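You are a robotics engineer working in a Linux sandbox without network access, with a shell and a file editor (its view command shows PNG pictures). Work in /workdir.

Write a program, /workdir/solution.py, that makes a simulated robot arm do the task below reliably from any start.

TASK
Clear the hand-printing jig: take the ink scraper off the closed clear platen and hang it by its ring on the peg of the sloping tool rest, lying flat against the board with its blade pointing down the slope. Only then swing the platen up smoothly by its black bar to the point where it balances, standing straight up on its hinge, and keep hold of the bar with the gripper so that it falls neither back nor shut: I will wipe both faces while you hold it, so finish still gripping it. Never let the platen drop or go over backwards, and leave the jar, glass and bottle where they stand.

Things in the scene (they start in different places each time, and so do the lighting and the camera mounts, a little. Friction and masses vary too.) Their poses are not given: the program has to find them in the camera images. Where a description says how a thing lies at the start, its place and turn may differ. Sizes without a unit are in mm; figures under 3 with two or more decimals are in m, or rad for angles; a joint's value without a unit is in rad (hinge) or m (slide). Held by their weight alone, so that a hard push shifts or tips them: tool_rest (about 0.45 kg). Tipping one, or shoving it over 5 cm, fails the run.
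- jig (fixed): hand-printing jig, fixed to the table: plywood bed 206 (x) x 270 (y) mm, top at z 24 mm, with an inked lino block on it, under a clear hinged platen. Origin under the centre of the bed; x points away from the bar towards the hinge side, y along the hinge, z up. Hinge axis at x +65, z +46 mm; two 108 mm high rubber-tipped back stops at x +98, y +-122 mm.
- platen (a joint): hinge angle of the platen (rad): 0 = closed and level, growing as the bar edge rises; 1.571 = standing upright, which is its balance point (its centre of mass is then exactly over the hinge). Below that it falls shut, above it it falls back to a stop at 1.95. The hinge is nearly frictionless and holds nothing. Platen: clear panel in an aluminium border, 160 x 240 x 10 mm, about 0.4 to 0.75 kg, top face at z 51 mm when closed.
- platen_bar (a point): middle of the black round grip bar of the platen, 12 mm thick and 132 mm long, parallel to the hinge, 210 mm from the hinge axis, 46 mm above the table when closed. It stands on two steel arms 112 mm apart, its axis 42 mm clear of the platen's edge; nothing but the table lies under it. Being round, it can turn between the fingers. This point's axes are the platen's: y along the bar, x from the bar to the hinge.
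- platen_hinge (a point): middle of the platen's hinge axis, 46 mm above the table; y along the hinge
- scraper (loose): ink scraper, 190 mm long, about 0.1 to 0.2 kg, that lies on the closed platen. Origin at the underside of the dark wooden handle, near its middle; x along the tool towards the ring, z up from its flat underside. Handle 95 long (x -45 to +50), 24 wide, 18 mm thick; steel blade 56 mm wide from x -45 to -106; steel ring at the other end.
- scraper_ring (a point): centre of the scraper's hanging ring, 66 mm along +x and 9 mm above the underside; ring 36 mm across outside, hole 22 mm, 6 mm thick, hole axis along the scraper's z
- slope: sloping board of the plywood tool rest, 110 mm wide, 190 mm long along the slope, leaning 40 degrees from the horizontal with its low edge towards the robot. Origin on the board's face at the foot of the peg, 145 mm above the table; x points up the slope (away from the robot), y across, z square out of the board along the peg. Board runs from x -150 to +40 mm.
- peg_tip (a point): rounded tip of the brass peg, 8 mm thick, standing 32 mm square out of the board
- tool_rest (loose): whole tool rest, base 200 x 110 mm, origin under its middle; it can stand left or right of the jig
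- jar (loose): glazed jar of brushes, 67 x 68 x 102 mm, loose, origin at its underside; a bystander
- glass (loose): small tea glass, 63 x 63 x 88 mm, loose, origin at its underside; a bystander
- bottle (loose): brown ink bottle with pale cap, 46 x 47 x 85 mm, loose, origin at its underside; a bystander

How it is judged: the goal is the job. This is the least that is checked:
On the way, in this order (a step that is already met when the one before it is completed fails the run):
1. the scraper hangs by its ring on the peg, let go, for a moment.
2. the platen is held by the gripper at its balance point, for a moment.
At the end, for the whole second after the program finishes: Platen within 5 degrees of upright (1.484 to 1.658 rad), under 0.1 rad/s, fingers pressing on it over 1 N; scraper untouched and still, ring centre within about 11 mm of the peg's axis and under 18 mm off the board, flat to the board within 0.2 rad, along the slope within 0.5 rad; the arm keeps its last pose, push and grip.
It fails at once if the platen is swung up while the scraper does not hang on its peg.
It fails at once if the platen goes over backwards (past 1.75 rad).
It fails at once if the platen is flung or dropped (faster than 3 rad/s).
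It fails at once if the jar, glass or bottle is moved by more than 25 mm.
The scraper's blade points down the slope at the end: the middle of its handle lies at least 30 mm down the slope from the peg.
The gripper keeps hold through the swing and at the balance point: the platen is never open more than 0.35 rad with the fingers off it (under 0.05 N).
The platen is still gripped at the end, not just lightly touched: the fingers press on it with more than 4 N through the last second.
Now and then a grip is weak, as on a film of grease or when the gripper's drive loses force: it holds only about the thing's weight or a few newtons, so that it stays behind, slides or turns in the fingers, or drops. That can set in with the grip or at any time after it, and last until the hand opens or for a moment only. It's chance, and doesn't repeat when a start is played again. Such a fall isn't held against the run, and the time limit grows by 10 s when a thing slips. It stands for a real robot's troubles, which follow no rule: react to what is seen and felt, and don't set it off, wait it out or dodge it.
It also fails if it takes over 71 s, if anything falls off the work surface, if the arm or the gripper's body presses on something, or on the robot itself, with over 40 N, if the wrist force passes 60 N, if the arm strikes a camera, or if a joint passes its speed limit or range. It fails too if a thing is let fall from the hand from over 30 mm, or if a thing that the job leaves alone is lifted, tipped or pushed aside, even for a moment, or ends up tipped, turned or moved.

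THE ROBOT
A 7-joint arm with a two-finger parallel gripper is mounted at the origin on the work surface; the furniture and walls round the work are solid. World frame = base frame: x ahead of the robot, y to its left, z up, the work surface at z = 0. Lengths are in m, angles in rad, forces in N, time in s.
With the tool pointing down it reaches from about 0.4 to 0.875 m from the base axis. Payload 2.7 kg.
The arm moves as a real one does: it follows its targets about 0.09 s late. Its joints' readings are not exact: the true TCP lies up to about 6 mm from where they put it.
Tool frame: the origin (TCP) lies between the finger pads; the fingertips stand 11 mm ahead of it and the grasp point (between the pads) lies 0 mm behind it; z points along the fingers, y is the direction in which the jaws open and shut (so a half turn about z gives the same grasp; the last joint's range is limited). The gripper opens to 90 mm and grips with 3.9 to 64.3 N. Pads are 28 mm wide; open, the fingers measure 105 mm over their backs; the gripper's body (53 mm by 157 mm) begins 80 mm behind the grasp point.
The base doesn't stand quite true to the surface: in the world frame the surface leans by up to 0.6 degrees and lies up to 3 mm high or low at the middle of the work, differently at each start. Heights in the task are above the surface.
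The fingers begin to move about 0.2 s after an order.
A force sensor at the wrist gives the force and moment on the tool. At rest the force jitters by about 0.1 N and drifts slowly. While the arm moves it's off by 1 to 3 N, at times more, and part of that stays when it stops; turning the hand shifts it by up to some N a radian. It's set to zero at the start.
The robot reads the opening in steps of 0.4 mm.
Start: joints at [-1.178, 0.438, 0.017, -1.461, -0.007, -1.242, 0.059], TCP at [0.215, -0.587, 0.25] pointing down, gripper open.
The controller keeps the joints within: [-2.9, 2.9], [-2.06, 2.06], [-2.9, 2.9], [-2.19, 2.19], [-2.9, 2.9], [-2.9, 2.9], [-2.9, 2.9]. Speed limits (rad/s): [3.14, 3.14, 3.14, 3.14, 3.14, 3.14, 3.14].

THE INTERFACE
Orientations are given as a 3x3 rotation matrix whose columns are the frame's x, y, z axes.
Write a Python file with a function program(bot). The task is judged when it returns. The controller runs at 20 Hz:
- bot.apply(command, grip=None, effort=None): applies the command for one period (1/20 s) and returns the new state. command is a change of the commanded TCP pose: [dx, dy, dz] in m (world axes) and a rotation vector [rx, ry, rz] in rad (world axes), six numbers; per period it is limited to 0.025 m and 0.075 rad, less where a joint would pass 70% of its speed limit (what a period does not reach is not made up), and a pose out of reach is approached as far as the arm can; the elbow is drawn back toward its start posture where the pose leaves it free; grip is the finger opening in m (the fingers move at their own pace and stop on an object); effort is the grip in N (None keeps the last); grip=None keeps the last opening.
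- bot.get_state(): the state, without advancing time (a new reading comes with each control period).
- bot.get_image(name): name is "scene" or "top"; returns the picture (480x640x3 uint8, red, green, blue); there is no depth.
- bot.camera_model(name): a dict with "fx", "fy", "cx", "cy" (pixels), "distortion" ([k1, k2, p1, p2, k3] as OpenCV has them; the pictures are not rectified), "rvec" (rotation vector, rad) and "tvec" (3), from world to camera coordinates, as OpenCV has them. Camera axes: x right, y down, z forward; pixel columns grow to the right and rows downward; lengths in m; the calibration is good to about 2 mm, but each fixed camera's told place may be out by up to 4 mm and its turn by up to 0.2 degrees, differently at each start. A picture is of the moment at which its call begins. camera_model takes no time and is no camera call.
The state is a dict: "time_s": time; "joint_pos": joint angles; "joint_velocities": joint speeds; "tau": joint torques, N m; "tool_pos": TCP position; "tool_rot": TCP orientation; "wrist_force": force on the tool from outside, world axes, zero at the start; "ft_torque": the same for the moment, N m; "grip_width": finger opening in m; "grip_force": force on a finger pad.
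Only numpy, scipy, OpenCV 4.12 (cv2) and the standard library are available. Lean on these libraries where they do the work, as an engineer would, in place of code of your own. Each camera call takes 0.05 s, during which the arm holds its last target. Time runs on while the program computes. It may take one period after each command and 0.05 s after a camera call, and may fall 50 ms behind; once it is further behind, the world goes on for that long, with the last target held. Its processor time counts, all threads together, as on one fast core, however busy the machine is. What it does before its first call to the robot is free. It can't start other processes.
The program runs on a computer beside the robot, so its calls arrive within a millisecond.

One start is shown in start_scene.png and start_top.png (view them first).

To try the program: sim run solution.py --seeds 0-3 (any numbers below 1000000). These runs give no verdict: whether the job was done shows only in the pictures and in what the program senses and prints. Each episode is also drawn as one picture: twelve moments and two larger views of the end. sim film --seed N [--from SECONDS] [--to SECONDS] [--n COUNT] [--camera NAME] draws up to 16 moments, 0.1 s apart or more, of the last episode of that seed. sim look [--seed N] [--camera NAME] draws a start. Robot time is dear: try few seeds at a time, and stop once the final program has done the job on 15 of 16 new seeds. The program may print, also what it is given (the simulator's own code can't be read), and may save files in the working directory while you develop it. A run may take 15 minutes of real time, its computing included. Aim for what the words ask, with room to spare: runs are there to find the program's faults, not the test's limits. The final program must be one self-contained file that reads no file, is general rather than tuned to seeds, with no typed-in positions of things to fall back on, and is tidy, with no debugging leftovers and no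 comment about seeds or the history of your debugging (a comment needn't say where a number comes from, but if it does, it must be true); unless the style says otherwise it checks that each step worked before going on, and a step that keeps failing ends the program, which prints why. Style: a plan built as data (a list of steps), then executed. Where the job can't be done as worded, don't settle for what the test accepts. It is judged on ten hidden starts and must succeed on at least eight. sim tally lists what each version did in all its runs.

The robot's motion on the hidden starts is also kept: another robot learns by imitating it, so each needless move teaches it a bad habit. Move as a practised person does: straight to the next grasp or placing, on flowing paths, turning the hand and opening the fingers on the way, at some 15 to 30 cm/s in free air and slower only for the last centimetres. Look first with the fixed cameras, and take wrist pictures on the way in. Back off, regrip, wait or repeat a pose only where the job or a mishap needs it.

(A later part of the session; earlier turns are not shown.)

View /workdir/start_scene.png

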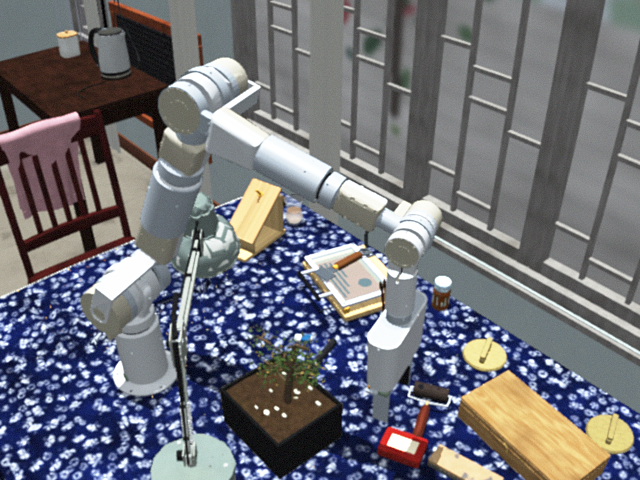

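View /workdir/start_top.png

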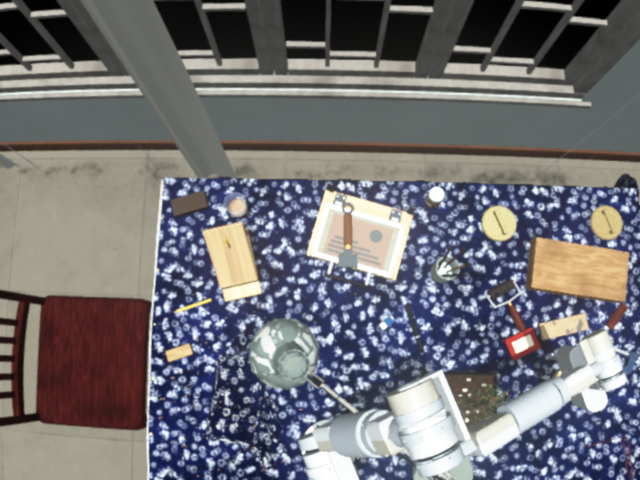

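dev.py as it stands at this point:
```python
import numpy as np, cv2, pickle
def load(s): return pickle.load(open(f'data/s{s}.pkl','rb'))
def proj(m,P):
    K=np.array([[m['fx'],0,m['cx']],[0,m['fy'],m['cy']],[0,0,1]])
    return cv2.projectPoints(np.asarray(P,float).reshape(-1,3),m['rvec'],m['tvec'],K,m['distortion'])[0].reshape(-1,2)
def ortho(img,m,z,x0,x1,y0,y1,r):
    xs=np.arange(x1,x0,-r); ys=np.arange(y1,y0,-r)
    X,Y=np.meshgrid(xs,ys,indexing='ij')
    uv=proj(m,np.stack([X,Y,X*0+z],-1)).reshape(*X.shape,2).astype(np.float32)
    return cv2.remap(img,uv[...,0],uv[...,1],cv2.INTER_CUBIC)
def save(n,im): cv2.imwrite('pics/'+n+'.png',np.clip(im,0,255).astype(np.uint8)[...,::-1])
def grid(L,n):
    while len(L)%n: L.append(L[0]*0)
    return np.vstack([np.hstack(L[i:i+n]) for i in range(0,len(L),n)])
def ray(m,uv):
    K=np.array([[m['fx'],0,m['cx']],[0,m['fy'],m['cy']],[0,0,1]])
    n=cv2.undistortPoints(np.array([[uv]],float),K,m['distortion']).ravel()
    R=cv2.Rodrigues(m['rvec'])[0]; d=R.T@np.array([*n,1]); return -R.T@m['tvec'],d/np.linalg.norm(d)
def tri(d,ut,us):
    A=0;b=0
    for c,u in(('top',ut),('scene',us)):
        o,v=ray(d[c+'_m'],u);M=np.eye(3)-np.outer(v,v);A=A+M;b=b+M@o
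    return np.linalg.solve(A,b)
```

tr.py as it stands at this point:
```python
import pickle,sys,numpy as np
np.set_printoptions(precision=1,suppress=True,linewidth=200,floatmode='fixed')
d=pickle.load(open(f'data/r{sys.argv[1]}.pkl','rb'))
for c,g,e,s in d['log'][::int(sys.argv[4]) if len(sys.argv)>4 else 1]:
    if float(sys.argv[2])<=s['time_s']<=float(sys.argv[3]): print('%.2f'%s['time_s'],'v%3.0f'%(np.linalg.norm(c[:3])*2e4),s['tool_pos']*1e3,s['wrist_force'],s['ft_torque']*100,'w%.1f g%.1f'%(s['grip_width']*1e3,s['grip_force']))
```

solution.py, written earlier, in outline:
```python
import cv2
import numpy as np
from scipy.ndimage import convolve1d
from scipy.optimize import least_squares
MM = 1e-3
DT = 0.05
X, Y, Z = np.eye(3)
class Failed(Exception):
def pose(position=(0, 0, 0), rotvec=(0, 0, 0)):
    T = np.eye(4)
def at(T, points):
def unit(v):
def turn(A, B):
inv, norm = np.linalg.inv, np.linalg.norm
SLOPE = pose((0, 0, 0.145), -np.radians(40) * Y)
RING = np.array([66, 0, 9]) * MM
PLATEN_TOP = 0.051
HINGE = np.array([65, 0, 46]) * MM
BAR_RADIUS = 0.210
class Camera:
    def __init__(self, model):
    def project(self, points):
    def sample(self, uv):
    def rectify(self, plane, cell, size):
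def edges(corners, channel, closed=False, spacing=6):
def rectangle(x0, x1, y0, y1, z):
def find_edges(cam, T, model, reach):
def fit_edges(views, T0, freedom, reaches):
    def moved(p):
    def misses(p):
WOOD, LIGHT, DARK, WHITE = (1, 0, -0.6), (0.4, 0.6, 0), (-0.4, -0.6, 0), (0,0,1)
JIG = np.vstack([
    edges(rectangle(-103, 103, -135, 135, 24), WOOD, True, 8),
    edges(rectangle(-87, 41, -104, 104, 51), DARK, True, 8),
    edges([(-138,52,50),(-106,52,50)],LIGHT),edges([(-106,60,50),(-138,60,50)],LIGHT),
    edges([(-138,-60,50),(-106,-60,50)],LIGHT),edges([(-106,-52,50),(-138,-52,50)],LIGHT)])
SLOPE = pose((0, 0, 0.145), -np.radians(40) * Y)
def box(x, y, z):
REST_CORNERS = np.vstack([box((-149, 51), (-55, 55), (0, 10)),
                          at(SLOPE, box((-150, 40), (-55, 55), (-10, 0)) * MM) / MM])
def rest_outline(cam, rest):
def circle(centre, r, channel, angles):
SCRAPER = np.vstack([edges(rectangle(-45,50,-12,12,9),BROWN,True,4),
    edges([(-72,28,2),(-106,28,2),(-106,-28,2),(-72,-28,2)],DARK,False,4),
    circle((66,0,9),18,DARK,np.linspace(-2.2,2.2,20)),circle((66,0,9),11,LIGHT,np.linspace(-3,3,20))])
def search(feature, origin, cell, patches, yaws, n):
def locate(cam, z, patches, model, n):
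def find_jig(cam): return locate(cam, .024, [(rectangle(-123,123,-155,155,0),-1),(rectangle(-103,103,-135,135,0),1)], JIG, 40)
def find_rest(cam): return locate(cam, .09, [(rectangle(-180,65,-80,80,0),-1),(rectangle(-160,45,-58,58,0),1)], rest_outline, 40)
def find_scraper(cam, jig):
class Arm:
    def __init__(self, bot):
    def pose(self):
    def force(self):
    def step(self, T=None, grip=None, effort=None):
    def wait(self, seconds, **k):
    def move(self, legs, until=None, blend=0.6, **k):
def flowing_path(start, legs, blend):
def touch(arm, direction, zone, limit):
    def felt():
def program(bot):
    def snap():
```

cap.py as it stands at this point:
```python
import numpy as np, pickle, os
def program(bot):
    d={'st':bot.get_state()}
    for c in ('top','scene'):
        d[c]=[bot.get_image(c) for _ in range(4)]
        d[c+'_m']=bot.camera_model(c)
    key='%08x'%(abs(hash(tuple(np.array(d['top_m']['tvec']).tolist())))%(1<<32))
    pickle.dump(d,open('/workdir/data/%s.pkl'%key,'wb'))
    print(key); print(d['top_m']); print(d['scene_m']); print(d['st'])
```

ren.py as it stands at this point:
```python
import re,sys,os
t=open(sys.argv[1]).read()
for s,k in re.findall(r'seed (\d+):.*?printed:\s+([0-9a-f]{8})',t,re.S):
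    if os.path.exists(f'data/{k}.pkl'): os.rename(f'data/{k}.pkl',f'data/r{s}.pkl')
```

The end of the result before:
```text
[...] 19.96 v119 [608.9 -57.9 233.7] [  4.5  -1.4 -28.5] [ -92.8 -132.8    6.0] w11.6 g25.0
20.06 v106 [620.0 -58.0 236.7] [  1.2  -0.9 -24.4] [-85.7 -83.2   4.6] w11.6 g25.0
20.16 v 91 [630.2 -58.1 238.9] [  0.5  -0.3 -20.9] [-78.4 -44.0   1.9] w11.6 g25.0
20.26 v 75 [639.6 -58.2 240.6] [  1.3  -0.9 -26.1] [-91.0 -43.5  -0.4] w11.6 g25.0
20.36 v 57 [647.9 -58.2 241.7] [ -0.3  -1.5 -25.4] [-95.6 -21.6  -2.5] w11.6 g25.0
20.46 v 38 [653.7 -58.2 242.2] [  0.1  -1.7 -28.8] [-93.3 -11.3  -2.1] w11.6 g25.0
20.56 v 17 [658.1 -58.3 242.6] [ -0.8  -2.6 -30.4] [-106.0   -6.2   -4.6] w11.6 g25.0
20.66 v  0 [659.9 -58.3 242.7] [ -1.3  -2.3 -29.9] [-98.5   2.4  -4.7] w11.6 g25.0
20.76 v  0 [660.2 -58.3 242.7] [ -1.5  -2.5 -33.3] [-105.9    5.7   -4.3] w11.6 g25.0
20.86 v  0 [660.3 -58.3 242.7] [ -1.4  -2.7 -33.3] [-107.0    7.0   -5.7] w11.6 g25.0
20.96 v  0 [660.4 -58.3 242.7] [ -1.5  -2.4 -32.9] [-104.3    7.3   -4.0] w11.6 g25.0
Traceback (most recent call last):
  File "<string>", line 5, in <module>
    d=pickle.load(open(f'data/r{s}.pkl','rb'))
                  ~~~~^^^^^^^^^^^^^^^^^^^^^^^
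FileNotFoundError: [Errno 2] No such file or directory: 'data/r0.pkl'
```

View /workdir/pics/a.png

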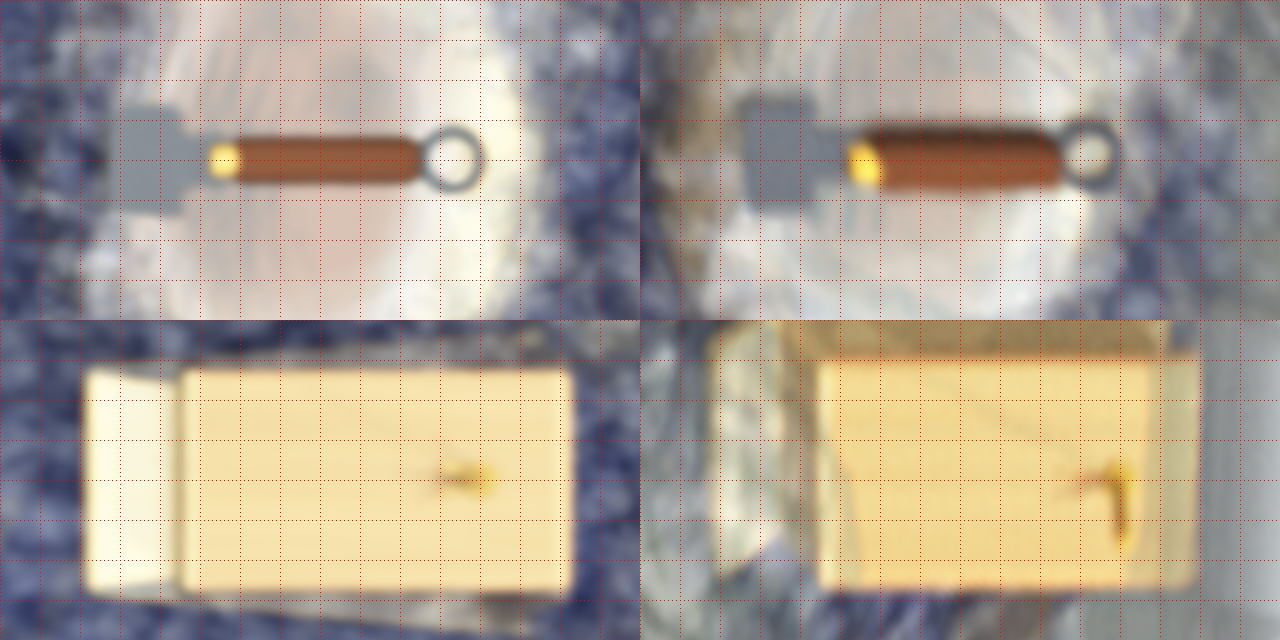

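```bash
cd /workdir; python3 - <<'E'
s=open('wrap.txt').read()
s=s.replace("try: _program(r)\n    finally:\n        r.get_image('top'); r.get_image('scene')\n","try:\n        _program(r)\n        for _ in range(20): r.apply(np.zeros(6))\n        r.get_image('top'); r.get_image('scene')\n    finally:\n")
s=s.replace("    print(key)\n","    print(key); ms={n+'_m':bot.camera_model(n) for n in ('top','scene')}\n").replace("top_m=bot.camera_model('top'), scene_m=bot.camera_model('scene')","**ms")
open('wrap.txt','w').write(s)
E
python3 -c "
from dev import *; from solution import *
np.set_printoptions(precision=2,suppress=True,linewidth=200)
L=[]
for s in (1,):
  d=pickle.load(open(f'data/r{s}.pkl','rb'))
  c=Camera(d['top_m']);c.image=d['im'][0][2].astype(np.float32);R=find_rest(c)[0]
  for i,(n,st,im) in enumerate(d['im'][2:10]+d['im'][8:12]):
    u,v=proj(d[n+'_m'],at(R@SLOPE,(-.05,0,0)) if i<8 else st['tool_pos'])[0].astype(int)
    L.append(cv2.resize(im[v-55:v+55,u-55:u+55],None,fx=4.3,fy=4.3,interpolation=cv2.INTER_CUBIC))
  for c,g,e,st in d['log'][::6]: print('%.2f'%st['time_s'],st['joint_pos'],st['joint_velocities'])
save('a',grid(L,4))"; python3 tr.py 1 3.3 6.4;python3 tr.py 1 6.4 8.6 4; python3 tr.py 1 8.6 12.6
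```

View /workdir/pics/a.png

```text
0.46 [-1.18  0.44  0.02 -1.46 -0.01 -1.24  0.06] [-0.  0.  0.  0.  0. -0.  0.]
0.76 [-1.17  0.43  0.02 -1.47 -0.01 -1.24  0.06] [ 0.15 -0.13  0.01 -0.15 -0.06 -0.04 -0.  ]
1.06 [-1.08  0.36  0.04 -1.54 -0.03 -1.27  0.07] [ 0.39 -0.26  0.13 -0.23 -0.08 -0.13  0.05]
1.36 [-0.96  0.29  0.09 -1.6  -0.05 -1.31  0.09] [ 0.41 -0.16  0.15 -0.17 -0.05 -0.11  0.1 ]
1.66 [-0.83  0.26  0.14 -1.64 -0.06 -1.34  0.13] [ 0.43 -0.06  0.17 -0.08 -0.03 -0.1   0.13]
1.96 [-0.7   0.26  0.19 -1.65 -0.07 -1.37  0.17] [ 0.43  0.    0.18  0.   -0.02 -0.13  0.14]
2.26 [-0.57  0.28  0.24 -1.62 -0.07 -1.42  0.21] [ 0.43  0.14  0.18  0.18 -0.02 -0.15  0.12]
2.56 [-0.45  0.34  0.29 -1.57 -0.09 -1.44  0.22] [ 0.35  0.27  0.1   0.07 -0.06 -0.   -0.  ]
2.86 [-0.36  0.44  0.3  -1.57 -0.11 -1.38  0.21] [ 0.29  0.37  0.04  0.   -0.1   0.24 -0.09]
3.16 [-0.28  0.55  0.31 -1.56 -0.14 -1.32  0.18] [ 0.21  0.32  0.    0.03 -0.07  0.23 -0.08]
3.46 [-0.24  0.62  0.29 -1.56 -0.15 -1.24  0.17] [ 0.07  0.18 -0.15 -0.01 -0.    0.23 -0.03]
3.76 [-0.22  0.66  0.25 -1.57 -0.14 -1.2   0.16] [ 0.06  0.04 -0.09 -0.01  0.06  0.06 -0.04]
4.06 [-0.21  0.67  0.23 -1.57 -0.13 -1.18  0.15] [ 0.05  0.03 -0.08 -0.    0.04  0.04 -0.04]
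4.36 [-0.19  0.67  0.2  -1.57 -0.12 -1.17  0.14] [ 0.05  0.03 -0.07  0.    0.04  0.04 -0.03]
4.66 [-0.18  0.68  0.18 -1.57 -0.11 -1.17  0.13] [ 0.04  0.   -0.06  0.01  0.04  0.   -0.03]
4.96 [-0.17  0.68  0.17 -1.56 -0.1  -1.17  0.12] [ 0.03 -0.   -0.05  0.02  0.04 -0.   -0.03]
5.26 [-0.16  0.68  0.15 -1.56 -0.09 -1.17  0.11] [ 0.03  0.   -0.05  0.01  0.03 -0.01 -0.02]
5.56 [-0.15  0.68  0.14 -1.56 -0.08 -1.17  0.1 ] [ 0.03  0.   -0.04  0.01  0.02 -0.   -0.02]
5.86 [-0.14  0.68  0.13 -1.55 -0.07 -1.18  0.1 ] [ 0.02 -0.   -0.03  0.03  0.03 -0.08 -0.02]
6.16 [-0.13  0.63  0.12 -1.55 -0.06 -1.2   0.09] [ 0.08 -0.37 -0.04 -0.05  0.06  0.   -0.01]
6.46 [-0.09  0.49  0.1  -1.61 -0.04 -1.18  0.09] [ 0.22 -0.47 -0.05 -0.29  0.06  0.25  0.1 ]
6.76 [ 0.02  0.37  0.09 -1.73 -0.03 -1.05  0.17] [ 0.46 -0.37 -0.03 -0.48  0.    0.55  0.39]
7.06 [ 0.17  0.27  0.08 -1.86 -0.06 -0.88  0.32] [ 0.58 -0.28 -0.04 -0.4  -0.23  0.54  0.63]
7.36 [ 0.37  0.21  0.07 -1.97 -0.17 -0.73  0.56] [ 0.7  -0.16 -0.08 -0.31 -0.56  0.46  0.97]
7.66 [ 0.58  0.18  0.03 -2.05 -0.38 -0.62  0.89] [ 0.68 -0.   -0.15 -0.17 -0.72  0.26  1.07]
7.96 [ 0.73  0.22 -0.01 -2.07 -0.53 -0.56  1.12] [ 0.34  0.24 -0.14 -0.03 -0.28  0.16  0.5 ]
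8.26 [ 0.82  0.29 -0.05 -2.07 -0.59 -0.52  1.24] [ 0.24  0.2  -0.13  0.   -0.13  0.14  0.25]
8.56 [ 0.86  0.33 -0.09 -2.07 -0.6  -0.49  1.27] [ 0.07  0.04 -0.08  0.   -0.    0.02  0.  ]
8.96 [ 0.88  0.33 -0.11 -2.07 -0.59 -0.49  1.25] [ 0.04  0.01 -0.05  0.03  0.04  0.03 -0.04]
9.26 [ 0.89  0.34 -0.13 -2.07 -0.57 -0.48  1.23] [-0.    0.04 -0.08  0.    0.04  0.07 -0.09]
9.56 [ 0.89  0.36 -0.16 -2.06 -0.56 -0.45  1.21] [ 0.02  0.1  -0.07  0.04  0.03  0.08 -0.04]
9.86 [ 0.9   0.39 -0.18 -2.05 -0.55 -0.43  1.2 ] [ 0.03  0.07 -0.07  0.03  0.05  0.05 -0.05]
10.16 [ 0.91  0.41 -0.2  -2.04 -0.53 -0.42  1.18] [ 0.04  0.04 -0.06  0.02  0.05  0.03 -0.05]
10.46 [ 0.92  0.42 -0.21 -2.04 -0.52 -0.41  1.17] [ 0.03  0.04 -0.06  0.02  0.05  0.03 -0.05]
10.76 [ 0.93  0.43 -0.23 -2.03 -0.5  -0.4   1.15] [ 0.03  0.04 -0.05  0.02  0.05  0.03 -0.05]
11.06 [ 0.94  0.45 -0.24 -2.02 -0.48 -0.39  1.14] [ 0.04  0.02 -0.05  0.02  0.06  0.   -0.05]
11.36 [ 0.96  0.45 -0.26 -2.02 -0.47 -0.39  1.13] [ 0.08  0.01 -0.07 -0.    0.04  0.04 -0.01]
11.76 [ 0.97  0.45 -0.28 -2.02 -0.45 -0.38  1.12] [ 0.03  0.01 -0.04 -0.    0.05  0.01 -0.04]
12.06 [ 0.98  0.45 -0.29 -2.02 -0.44 -0.38  1.11] [ 0.03  0.01 -0.04  0.    0.05  0.   -0.04]
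12.46 [ 0.99  0.46 -0.3  -2.02 -0.42 -0.38  1.09] [ 0.03  0.   -0.03  0.02  0.04 -0.   -0.03]
12.76 [ 1.01  0.44 -0.31 -2.02 -0.41 -0.4   1.08] [ 0.06 -0.21  0.   -0.    0.06 -0.18 -0.13]
13.06 [ 0.95  0.33 -0.24 -2.02 -0.35 -0.5   0.9 ] [-0.54 -0.47  0.53  0.04  0.47 -0.48 -1.2 ]
13.36 [ 0.73  0.22 -0.09 -2.   -0.14 -0.63  0.4 ] [-0.85 -0.21  0.34  0.04  0.83 -0.34 -2.02]
13.66 [ 0.47  0.2  -0.03 -1.98  0.09 -0.74 -0.22] [-0.78  0.    0.09  0.13  0.54 -0.5  -1.91]
13.96 [ 0.27  0.24 -0.02 -1.92  0.17 -0.91 -0.72] [-0.59  0.21  0.03  0.24  0.07 -0.56 -1.44]
14.26 [ 0.12  0.31 -0.01 -1.84  0.16 -1.07 -1.11] [-0.44  0.27  0.04  0.28 -0.22 -0.49 -1.14]
14.56 [ 0.    0.4   0.01 -1.76  0.06 -1.19 -1.42] [-0.3   0.26  0.04  0.22 -0.34 -0.3  -0.89]
14.86 [-0.05  0.46  0.01 -1.74 -0.   -1.21 -1.58] [-0.04  0.15  0.   -0.16 -0.1   0.3  -0.2 ]
15.16 [-0.05  0.5   0.01 -1.82 -0.01 -1.1  -1.6 ] [ 0.    0.14 -0.   -0.23  0.    0.36 -0.01]
15.46 [-0.05  0.54  0.   -1.87 -0.01 -1.01 -1.6 ] [ 0.02  0.1  -0.03 -0.1  -0.    0.18 -0.01]
15.76 [-0.04  0.56 -0.   -1.88 -0.01 -0.98 -1.61] [ 0.01  0.05 -0.02 -0.04 -0.    0.08 -0.01]
16.16 [-0.04  0.56 -0.01 -1.89 -0.01 -0.97 -1.61] [ 0.    0.   -0.    0.    0.01 -0.   -0.  ]
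16.46 [-0.04  0.56 -0.01 -1.89 -0.01 -0.97 -1.61] [ 0.01  0.   -0.01 -0.    0.01  0.   -0.01]
16.76 [-0.04  0.57 -0.01 -1.89 -0.   -0.97 -1.61] [ 0.01  0.   -0.01  0.    0.    0.   -0.01]
17.06 [-0.03  0.57 -0.02 -1.89 -0.   -0.97 -1.61] [ 0.01  0.   -0.01  0.    0.01 -0.   -0.  ]
17.36 [-0.03  0.57 -0.02 -1.89 -0.   -0.97 -1.61] [ 0.    0.01 -0.01  0.01  0.   -0.01 -0.01]
17.66 [-0.03  0.57 -0.02 -1.89  0.   -0.97 -1.62] [ 0.    0.   -0.01  0.    0.    0.   -0.  ]
17.96 [-0.03  0.56 -0.02 -1.89  0.   -0.97 -1.62] [ 0.01 -0.07 -0.01  0.    0.01 -0.04 -0.01]
18.26 [-0.02  0.52 -0.03 -1.88  0.   -0.99 -1.62] [ 0.01 -0.18 -0.02  0.03  0.01 -0.12 -0.01]
18.56 [-0.02  0.47 -0.03 -1.86  0.01 -1.04 -1.62] [ 0.01 -0.19 -0.01  0.11  0.   -0.18 -0.  ]
18.86 [-0.02  0.42 -0.03 -1.81  0.01 -1.1  -1.62] [ 0.   -0.13 -0.    0.22  0.   -0.21  0.  ]
19.16 [-0.02  0.4  -0.03 -1.73  0.01 -1.16 -1.62] [ 0.   -0.02  0.    0.32  0.01 -0.18  0.01]
19.46 [-0.02  0.4  -0.03 -1.63  0.01 -1.2  -1.62] [-0.03  0.08  0.04  0.34 -0.   -0.15  0.02]
19.76 [-0.03  0.43 -0.01 -1.53  0.01 -1.25 -1.61] [-0.03  0.13  0.05  0.33 -0.01 -0.12  0.02]
20.06 [-0.04  0.47  0.   -1.44  0.   -1.27 -1.6 ] [-0.02  0.12  0.04  0.26 -0.02 -0.05  0.02]
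20.36 [-0.05  0.51  0.02 -1.38 -0.01 -1.28 -1.6 ] [-0.03  0.09  0.04  0.16 -0.01 -0.02  0.01]
20.66 [-0.06  0.52  0.03 -1.35 -0.01 -1.28 -1.59] [-0.01  0.01  0.01  0.02 -0.   -0.    0.  ]
20.96 [-0.06  0.52  0.03 -1.35 -0.01 -1.28 -1.59] [-0.   -0.    0.01 -0.   -0.   -0.    0.  ]
3.31 v151 [577.4 -59.1 125.1] [ 0.8  3.5 -1.0] [  7.9 -24.7   0.9] w55.1 g0.0
3.36 v137 [579.6 -58.3 116.8] [-0.3  2.3 -1.0] [  4.8 -24.7   1.6] w55.1 g0.0
3.41 v123 [581.4 -59.0 109.4] [ 1.7  1.6 -0.4] [  1.1 -24.2   3.0] w55.1 g0.0
3.46 v106 [583.0 -60.2 102.8] [ 1.1  1.7 -0.0] [  0.0 -25.8   3.8] w55.1 g0.0
3.51 v 88 [583.7 -61.5  96.7] [ 0.4  1.7 -0.4] [  0.3 -24.9   3.4] w55.1 g0.0
3.56 v 70 [583.4 -62.5  91.2] [ 0.6  1.5 -1.2] [  0.0 -23.3   3.9] w55.1 g0.0
3.61 v 53 [582.7 -63.3  86.5] [ 1.1  1.8 -1.7] [  0.2 -22.2   3.3] w55.1 g0.0
3.66 v 39 [582.2 -64.0  82.8] [ 0.7  1.7 -1.4] [  0.3 -22.4   2.5] w55.1 g0.0
3.71 v 29 [581.9 -64.5  80.1] [ 1.0  1.5 -1.0] [ -1.9 -23.5   4.1] w55.1 g0.0
3.76 v 23 [581.7 -64.2  78.2] [ 1.3  1.9 -1.0] [  1.1 -22.0   3.4] w55.1 g0.0
3.81 v 21 [581.6 -63.9  76.7] [ 0.9  1.8 -0.7] [  1.5 -21.5   2.2] w55.1 g0.0
3.86 v 20 [581.5 -63.6  75.6] [ 0.8  2.0 -0.7] [  0.7 -22.0   3.0] w55.1 g0.0
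3.91 v 20 [581.4 -63.4  74.5] [ 0.4  1.9 -0.3] [  0.6 -22.3   3.2] w55.1 g0.0
3.96 v 20 [581.2 -63.3  73.5] [ 0.6  1.9 -0.8] [  0.5 -22.4   3.8] w55.1 g0.0
4.01 v 20 [581.1 -63.2  72.4] [ 0.7  2.1 -0.7] [  0.2 -22.2   2.9] w55.1 g0.0
4.06 v 20 [581.0 -63.1  71.3] [ 1.2  2.1 -0.3] [  0.2 -22.2   2.8] w55.1 g0.0
4.11 v 20 [580.8 -63.0  70.2] [ 1.2  2.0 -0.5] [  0.8 -21.9   3.1] w55.1 g0.0
4.16 v 20 [580.7 -62.9  69.1] [ 1.1  1.8 -0.2] [  0.6 -21.6   3.2] w55.1 g0.0
4.21 v 20 [580.6 -62.9  68.0] [ 1.2  1.5 -0.4] [  0.8 -21.6   2.9] w55.1 g0.0
4.26 v 20 [580.5 -62.8  67.0] [ 1.0  1.3 -0.4] [  0.1 -22.3   3.0] w55.1 g0.0
4.31 v 20 [580.4 -62.8  65.9] [ 1.3  1.6 -0.4] [  0.3 -22.2   3.3] w55.1 g0.0
4.36 v 20 [580.3 -62.8  64.8] [1.2 1.8 0.1] [  0.3 -21.8   2.8] w55.1 g0.0
4.41 v 20 [580.2 -62.7  63.8] [0.6 1.8 0.1] [ -0.0 -22.6   3.5] w55.1 g0.0
4.46 v 20 [580.1 -62.7  62.7] [ 0.8  1.6 -0.3] [  1.0 -21.9   2.7] w55.1 g0.0
4.51 v 20 [580.1 -62.7  61.7] [ 0.9  1.8 -0.3] [ -0.2 -22.1   2.3] w55.1 g0.0
4.56 v 20 [580.0 -62.7  60.8] [1.4 2.1 7.4] [17.2  7.5  1.3] w55.1 g4.2
4.61 v 83 [579.9 -62.7  60.7] [ 3.1  2.2 13.0] [ 23.9 -13.0  -2.9] w55.1 g6.7
4.66 v  0 [580.0 -62.7  60.8] [1.5 1.3 7.6] [2.7 3.4 1.5] w55.1 g3.9
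4.71 v  0 [579.9 -62.7  60.9] [2.6 1.2 4.9] [ -0.1 -34.3   1.4] w55.1 g2.6
4.76 v  0 [579.9 -62.7  60.9] [3.3 1.3 2.7] [ -3.7 -55.7   2.2] w55.1 g1.5
4.81 v  0 [579.6 -62.5  61.0] [1.3 2.0 2.1] [  5.5 -19.8   2.1] w52.4 g1.2
4.86 v  0 [579.5 -62.4  61.0] [0.9 2.0 0.9] [  1.8 -16.8   2.1] w47.7 g0.6
4.91 v  0 [579.6 -62.4  61.2] [ 0.8  1.7 -0.5] [ -0.1 -21.2   2.6] w41.9 g0.0
4.96 v  0 [579.9 -62.6  61.5] [ 0.6  1.0 -0.6] [ -4.2 -22.0   3.8] w36.1 g0.0
5.01 v  0 [580.0 -62.7  61.9] [ 0.7  1.2 -0.4] [ -5.2 -21.5   4.6] w30.3 g0.0
5.06 v  0 [580.2 -62.8  62.3] [ 0.8  1.3 -0.3] [ -4.8 -22.7   4.2] w24.1 g0.0
5.11 v  0 [580.4 -62.6  62.6] [ 1.1  1.7 -2.1] [ -0.3 -31.3   3.1] w23.7 g40.0
5.16 v  0 [580.5 -62.5  62.8] [ 1.0  1.5 -2.1] [ -0.0 -30.3   2.9] w23.7 g40.0
5.21 v  0 [580.6 -62.5  63.1] [ 1.0  1.8 -2.1] [ -0.8 -30.3   3.0] w23.7 g40.0
5.26 v  0 [580.8 -62.6  63.3] [ 0.9  2.1 -2.3] [ -0.7 -30.7   2.6] w23.7 g40.0
5.31 v  0 [580.9 -62.6  63.6] [ 0.8  1.9 -2.0] [ -0.5 -30.2   3.0] w23.7 g40.0
5.36 v  0 [581.0 -62.7  63.8] [ 0.9  1.7 -2.1] [ -0.2 -30.6   3.2] w23.7 g40.0
5.41 v  0 [581.0 -62.7  64.0] [ 0.8  1.6 -2.3] [ -1.1 -30.8   3.0] w23.7 g40.0
5.46 v  0 [581.1 -62.7  64.2] [ 0.9  1.7 -2.1] [ -0.8 -30.2   2.7] w23.7 g40.0
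5.51 v  0 [581.2 -62.7  64.3] [ 1.0  1.7 -2.0] [ -0.7 -30.0   2.4] w23.7 g40.0
5.56 v  1 [581.2 -62.8  64.5] [ 1.2  1.7 -2.0] [ -0.4 -30.3   3.1] w23.7 g40.0
5.61 v  4 [581.2 -62.8  64.5] [ 0.8  1.8 -2.1] [ -0.5 -29.8   3.4] w23.7 g40.0
5.66 v 11 [581.1 -62.8  64.4] [ 0.8  1.8 -2.2] [ -0.7 -31.2   3.1] w23.7 g40.0
5.71 v 21 [581.0 -62.7  64.5] [ 0.7  1.7 -2.7] [ -1.0 -31.0   3.6] w23.7 g40.0
5.76 v 35 [580.8 -62.7  64.8] [ 0.7  1.9 -2.3] [ -1.1 -31.2   2.2] w23.7 g40.0
5.81 v 52 [580.5 -62.7  65.4] [ 0.8  1.6 -2.3] [ -0.4 -30.8   3.0] w23.7 g40.0
5.86 v 72 [580.0 -62.6  66.1] [ 1.1  1.5 -2.2] [ -0.8 -31.3   2.9] w23.7 g40.0
5.91 v 93 [579.4 -62.5  67.4] [ 0.5  2.2 -3.5] [ -1.2 -33.0   3.0] w23.7 g40.0
5.96 v115 [579.0 -62.2  70.5] [ 0.3  1.5 -3.9] [ -2.3 -32.7   3.7] w23.7 g40.0
6.01 v136 [579.0 -61.8  75.6] [ 0.7  1.5 -2.8] [ -2.0 -32.8   4.1] w23.7 g40.0
6.06 v156 [579.3 -61.1  82.4] [ 1.1  0.8 -2.2] [ -2.4 -29.0   3.8] w23.7 g40.0
6.11 v174 [580.6 -60.1  90.9] [ 0.5  2.7 -3.1] [ -3.1 -26.7   3.7] w23.7 g40.0
6.16 v189 [582.6 -58.5 100.8] [ 2.5  1.9 -2.8] [ -3.6 -33.3   3.9] w23.7 g40.0
6.21 v200 [583.1 -56.3 111.0] [ 1.4  2.0 -1.5] [ -3.3 -34.4   3.0] w23.7 g40.0
6.26 v207 [582.0 -53.6 121.0] [ 1.8  2.3 -1.1] [ -3.5 -29.4   3.7] w23.7 g40.0
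6.31 v207 [580.0 -50.3 131.1] [ 0.7  1.4 -2.6] [ -3.6 -16.0   3.0] w23.7 g40.0
6.36 v203 [578.8 -46.5 140.8] [ 0.6  2.0 -2.5] [ -3.5 -19.8   3.7] w23.7 g40.0
6.46 v196 [576.4 -36.6 158.7] [ 1.1  1.1 -2.2] [ -4.6 -15.8   3.5] w23.7 g40.0
6.66 v236 [568.2  -3.9 180.5] [ 0.3  0.2 -1.6] [-5.2 -6.0  3.0] w23.7 g40.0
6.86 v250 [555.2  44.4 186.3] [ 0.9  3.1 -2.0] [0.8 5.5 3.6] w23.7 g40.0
7.06 v250 [542.1  93.0 189.9] [ 0.6  1.5 -2.2] [-0.9 16.8  2.5] w23.7 g40.0
7.26 v250 [529.2 141.0 193.7] [ 0.2  0.8 -1.8] [-1.3 26.5  2.8] w23.7 g40.0
7.46 v246 [516.5 188.8 197.5] [0.9 1.5 0.3] [-0.9 37.2  3.3] w23.7 g40.0
7.66 v195 [504.3 234.5 199.5] [-1.3  0.9 -0.6] [ 1.7 49.6  3.9] w23.7 g40.0
7.86 v153 [495.7 269.2 194.9] [-1.0  2.6 -1.0] [ 1.4 51.7  4.5] w23.7 g40.0
8.06 v141 [490.2 291.6 175.6] [-1.0  3.5 -1.1] [-2.4 52.0  3.9] w23.7 g40.0
8.26 v 76 [485.2 308.6 156.2] [-0.5  1.9 -1.3] [ 0.3 52.9  4.4] w23.7 g40.0
8.46 v 10 [482.1 315.6 143.5] [-0.1  2.2 -1.7] [ 0.2 54.5  4.2] w23.7 g40.0
8.61 v  0 [481.8 315.4 140.8] [-0.1  2.2 -1.2] [-1.5 52.4  2.7] w23.7 g40.0
8.66 v  0 [481.9 315.1 140.5] [-0.1  2.0 -1.0] [-2.3 47.6  3.2] w23.7 g40.0
8.71 v  0 [481.5 314.7 140.1] [-0.1  1.7 -1.2] [-1.9 51.0  3.0] w23.7 g40.0
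8.76 v  0 [481.1 314.4 139.6] [ 0.2  1.9 -1.1] [-2.6 52.4  3.1] w23.7 g40.0
8.91 v  1 [480.6 314.2 138.9] [-0.4  1.8 -1.3] [-2.5 51.1  2.8] w23.7 g40.0
8.96 v  6 [480.8 314.7 139.2] [-0.5  1.9 -1.2] [-3.2 53.5  2.3] w23.7 g40.0
9.01 v 15 [481.2 315.2 139.4] [-0.4  2.2 -1.3] [ 0.8 51.9  5.0] w23.7 g40.0
9.06 v 25 [481.7 315.2 139.5] [ 0.0  2.0 -1.2] [ 0.5 52.0  3.7] w23.7 g40.0
9.11 v 33 [482.4 314.6 139.4] [-0.2  1.8 -1.0] [-0.2 52.1  4.0] w23.7 g40.0
9.16 v 37 [483.2 313.5 139.0] [-0.3  2.1 -0.7] [-0.5 51.9  3.8] w23.7 g40.0
9.21 v 37 [484.2 312.2 138.5] [ 0.0  1.9 -0.4] [-2.3 50.7  2.8] w23.7 g40.0
9.26 v 35 [485.2 310.8 137.9] [ 0.1  2.1 -0.7] [-3.6 50.0  3.5] w23.7 g40.0
9.31 v 36 [486.3 309.6 136.9] [ 0.0  2.2 -1.1] [-3.1 50.3  3.8] w23.7 g40.0
9.36 v 38 [487.5 308.6 135.8] [-0.3  1.3 -0.9] [-5.3 50.9  2.5] w23.7 g40.0
9.41 v 40 [488.9 308.2 134.6] [-0.3  2.1 -1.3] [-4.2 50.3  2.4] w23.7 g40.0
9.46 v 40 [490.3 308.2 133.2] [-0.3  2.2 -1.5] [-3.3 50.9  2.4] w23.7 g40.0
9.51 v 40 [491.6 308.4 131.6] [-0.3  1.8 -1.2] [-2.4 51.5  3.8] w23.7 g40.0
9.56 v 40 [492.8 308.5 130.0] [ 0.2  2.4 -0.7] [-1.9 51.8  2.5] w23.7 g40.0
9.61 v 40 [494.1 308.6 128.4] [-0.4  2.2 -1.0] [-2.6 50.9  3.8] w23.7 g40.0
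9.66 v 39 [495.3 308.7 126.9] [-0.2  1.5 -1.0] [-2.4 50.7  2.9] w23.7 g40.0
9.71 v 36 [496.6 308.7 125.3] [ 0.1  2.1 -0.6] [-2.4 51.0  2.8] w23.7 g40.0
9.76 v 32 [497.8 308.7 123.9] [-0.0  1.9 -0.7] [-2.2 51.0  3.2] w23.7 g40.0
9.81 v 25 [498.9 308.7 122.5] [ 0.2  1.5 -0.5] [-2.4 50.4  3.2] w23.7 g40.0
9.86 v 20 [499.8 308.7 121.4] [ 0.0  1.8 -1.0] [-2.3 51.2  3.0] w23.7 g40.0
9.91 v 16 [500.5 308.7 120.5] [-0.3  1.9 -1.3] [-2.6 51.6  3.2] w23.7 g40.0
9.96 v 15 [501.1 308.7 119.8] [-0.4  1.9 -1.3] [-2.0 51.5  2.6] w23.7 g40.0
10.01 v 15 [501.7 308.8 119.3] [-0.2  1.9 -1.1] [-2.4 51.9  3.2] w23.7 g40.0
10.06 v 15 [502.1 308.8 118.8] [ 0.0  2.0 -0.9] [-2.7 51.6  3.5] w23.7 g40.0
10.11 v 15 [502.6 308.9 118.3] [-0.2  1.9 -0.7] [-2.1 50.6  2.6] w23.7 g40.0
10.16 v 15 [503.1 308.9 117.8] [-0.2  1.7 -0.8] [-2.1 50.9  3.0] w23.7 g40.0
10.21 v 15 [503.6 308.9 117.2] [ 0.0  1.8 -0.6] [-1.7 51.6  3.1] w23.7 g40.0
10.26 v 15 [504.0 309.0 116.6] [ 0.2  1.8 -0.8] [-2.5 51.0  2.7] w23.7 g40.0
10.31 v 15 [504.5 309.0 116.1] [ 0.3  1.6 -1.0] [-1.8 51.6  3.6] w23.7 g40.0
10.36 v 15 [505.0 308.9 115.5] [ 0.1  1.8 -0.9] [-2.0 51.2  3.6] w23.7 g40.0
10.41 v 15 [505.5 308.9 114.9] [-0.0  1.8 -1.0] [-2.2 51.4  3.3] w23.7 g40.0
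10.46 v 15 [506.0 308.9 114.3] [-0.0  1.9 -0.8] [-2.8 51.3  3.0] w23.7 g40.0
10.51 v 15 [506.5 309.0 113.7] [ 0.4  1.7 -1.0] [-1.9 51.1  3.9] w23.7 g40.0
10.56 v 15 [506.9 309.0 113.1] [-0.1  1.7 -1.3] [-2.1 51.6  2.3] w23.7 g40.0
10.61 v 15 [507.4 309.0 112.5] [ 0.2  2.0 -1.2] [-1.8 51.0  4.3] w23.7 g40.0
10.66 v 15 [507.9 309.0 112.0] [-0.2  1.9 -0.9] [-2.3 51.2  3.5] w23.7 g40.0
10.71 v 15 [508.4 309.0 111.4] [-0.1  1.8 -0.8] [-2.0 51.5  3.6] w23.7 g40.0
10.76 v 15 [508.9 309.0 110.8] [-0.3  2.1 -1.4] [-2.2 51.1  3.2] w23.7 g40.0
10.81 v 15 [509.4 309.0 110.2] [-0.4  2.1 -1.1] [-2.6 51.3  3.3] w23.7 g40.0
10.86 v 15 [509.8 309.0 109.7] [-0.1  2.2 -0.8] [-2.4 51.3  3.8] w23.7 g40.0
10.91 v 15 [510.3 309.0 109.1] [ 0.2  2.1 -0.8] [-2.0 51.7  3.1] w23.7 g40.0
10.96 v 15 [510.8 309.0 108.5] [ 0.0  2.1 -0.6] [-1.3 52.2  2.9] w23.7 g40.0
11.01 v 15 [511.3 309.0 107.9] [-4.7  1.8  5.3] [-3.0 65.4  2.0] w23.7 g40.0
11.06 v 56 [511.8 309.1 107.7] [-1.1  1.9  1.2] [-7.4 48.9  1.7] w23.7 g40.0
11.11 v  2 [511.4 309.3 107.9] [-0.1  1.9 -0.7] [-3.6 49.9  3.3] w23.7 g40.0
11.16 v 10 [510.9 309.5 108.0] [ 0.1  2.0 -1.4] [-0.5 50.7  3.7] w23.7 g40.0
11.21 v 19 [510.4 309.7 108.2] [-0.0  1.9 -1.0] [-1.9 51.9  2.9] w23.7 g40.0
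11.26 v 22 [510.1 309.7 108.5] [ 0.2  1.9 -1.1] [-2.9 52.4  3.4] w23.7 g40.0
11.31 v 17 [509.9 310.0 108.9] [-0.2  2.1 -1.1] [-4.2 53.3  2.4] w23.7 g40.0
11.36 v  8 [509.8 310.8 109.4] [ 0.4  2.3 -0.8] [ 0.1 48.8  3.6] w23.7 g40.0
11.41 v  2 [509.6 311.1 109.4] [ 0.3  2.0 -1.5] [-0.9 50.5  3.8] w23.7 g40.0
11.56 v  0 [508.9 310.8 108.6] [ 0.2  1.8 -1.0] [-2.7 50.5  3.4] w23.7 g40.0
11.61 v  0 [508.4 310.4 108.1] [-0.4  1.9 -1.3] [-3.1 52.7  2.6] w23.7 g40.0
11.66 v  0 [508.0 310.0 107.6] [-0.1  1.5 -1.1] [-2.7 52.5  2.8] w23.7 g40.0
11.71 v  0 [507.8 309.6 107.4] [ 0.0  1.6 -1.3] [-3.4 51.8  3.2] w23.7 g40.0
11.76 v  0 [507.7 309.4 107.2] [0.3 1.9 0.7] [-1.0 34.7  3.5] w26.4 g0.0
11.81 v  0 [507.6 309.1 107.1] [-0.0  2.0  0.4] [-1.4 34.8  2.9] w31.0 g0.0
11.86 v  0 [507.4 308.9 106.9] [-0.2  1.8  0.8] [-1.3 34.6  2.7] w36.9 g0.0
11.91 v  0 [507.1 308.7 106.7] [-0.0  1.9  0.8] [-1.8 35.1  2.6] w41.5 g0.0
11.96 v  0 [506.9 308.5 106.5] [0.2 1.7 0.8] [-2.1 34.8  3.2] w43.1 g0.0
12.01 v  0 [506.7 308.3 106.2] [0.4 1.5 0.6] [-1.6 34.4  2.8] w43.8 g0.0
12.06 v  0 [506.4 308.1 106.0] [0.1 1.9 0.7] [-1.2 34.8  2.6] w43.8 g0.0
12.11 v  0 [506.2 307.9 105.8] [0.1 1.8 0.4] [-1.4 35.4  3.0] w43.8 g0.0
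12.16 v  0 [506.0 307.7 105.6] [0.2 2.0 0.5] [-1.9 34.6  2.5] w43.8 g0.0
12.21 v  0 [505.8 307.5 105.4] [0.1 2.0 0.8] [-2.1 34.7  3.5] w43.8 g0.0
12.36 v  1 [505.5 307.1 105.1] [-0.1  1.7  0.5] [-3.9 37.1  1.9] w43.8 g0.0
12.41 v  4 [505.7 307.5 105.4] [-0.1  1.7  0.9] [-2.2 34.2  2.4] w43.8 g0.0
12.46 v 11 [506.0 308.0 105.8] [-0.1  1.9  0.9] [-1.2 33.9  3.6] w43.8 g0.0
12.51 v 21 [506.2 308.3 106.3] [-0.1  2.0  1.3] [-1.2 32.9  3.2] w43.8 g0.0
12.56 v 35 [506.0 308.7 106.6] [0.4 1.9 1.0] [-1.4 32.4  3.1] w43.8 g0.0
```

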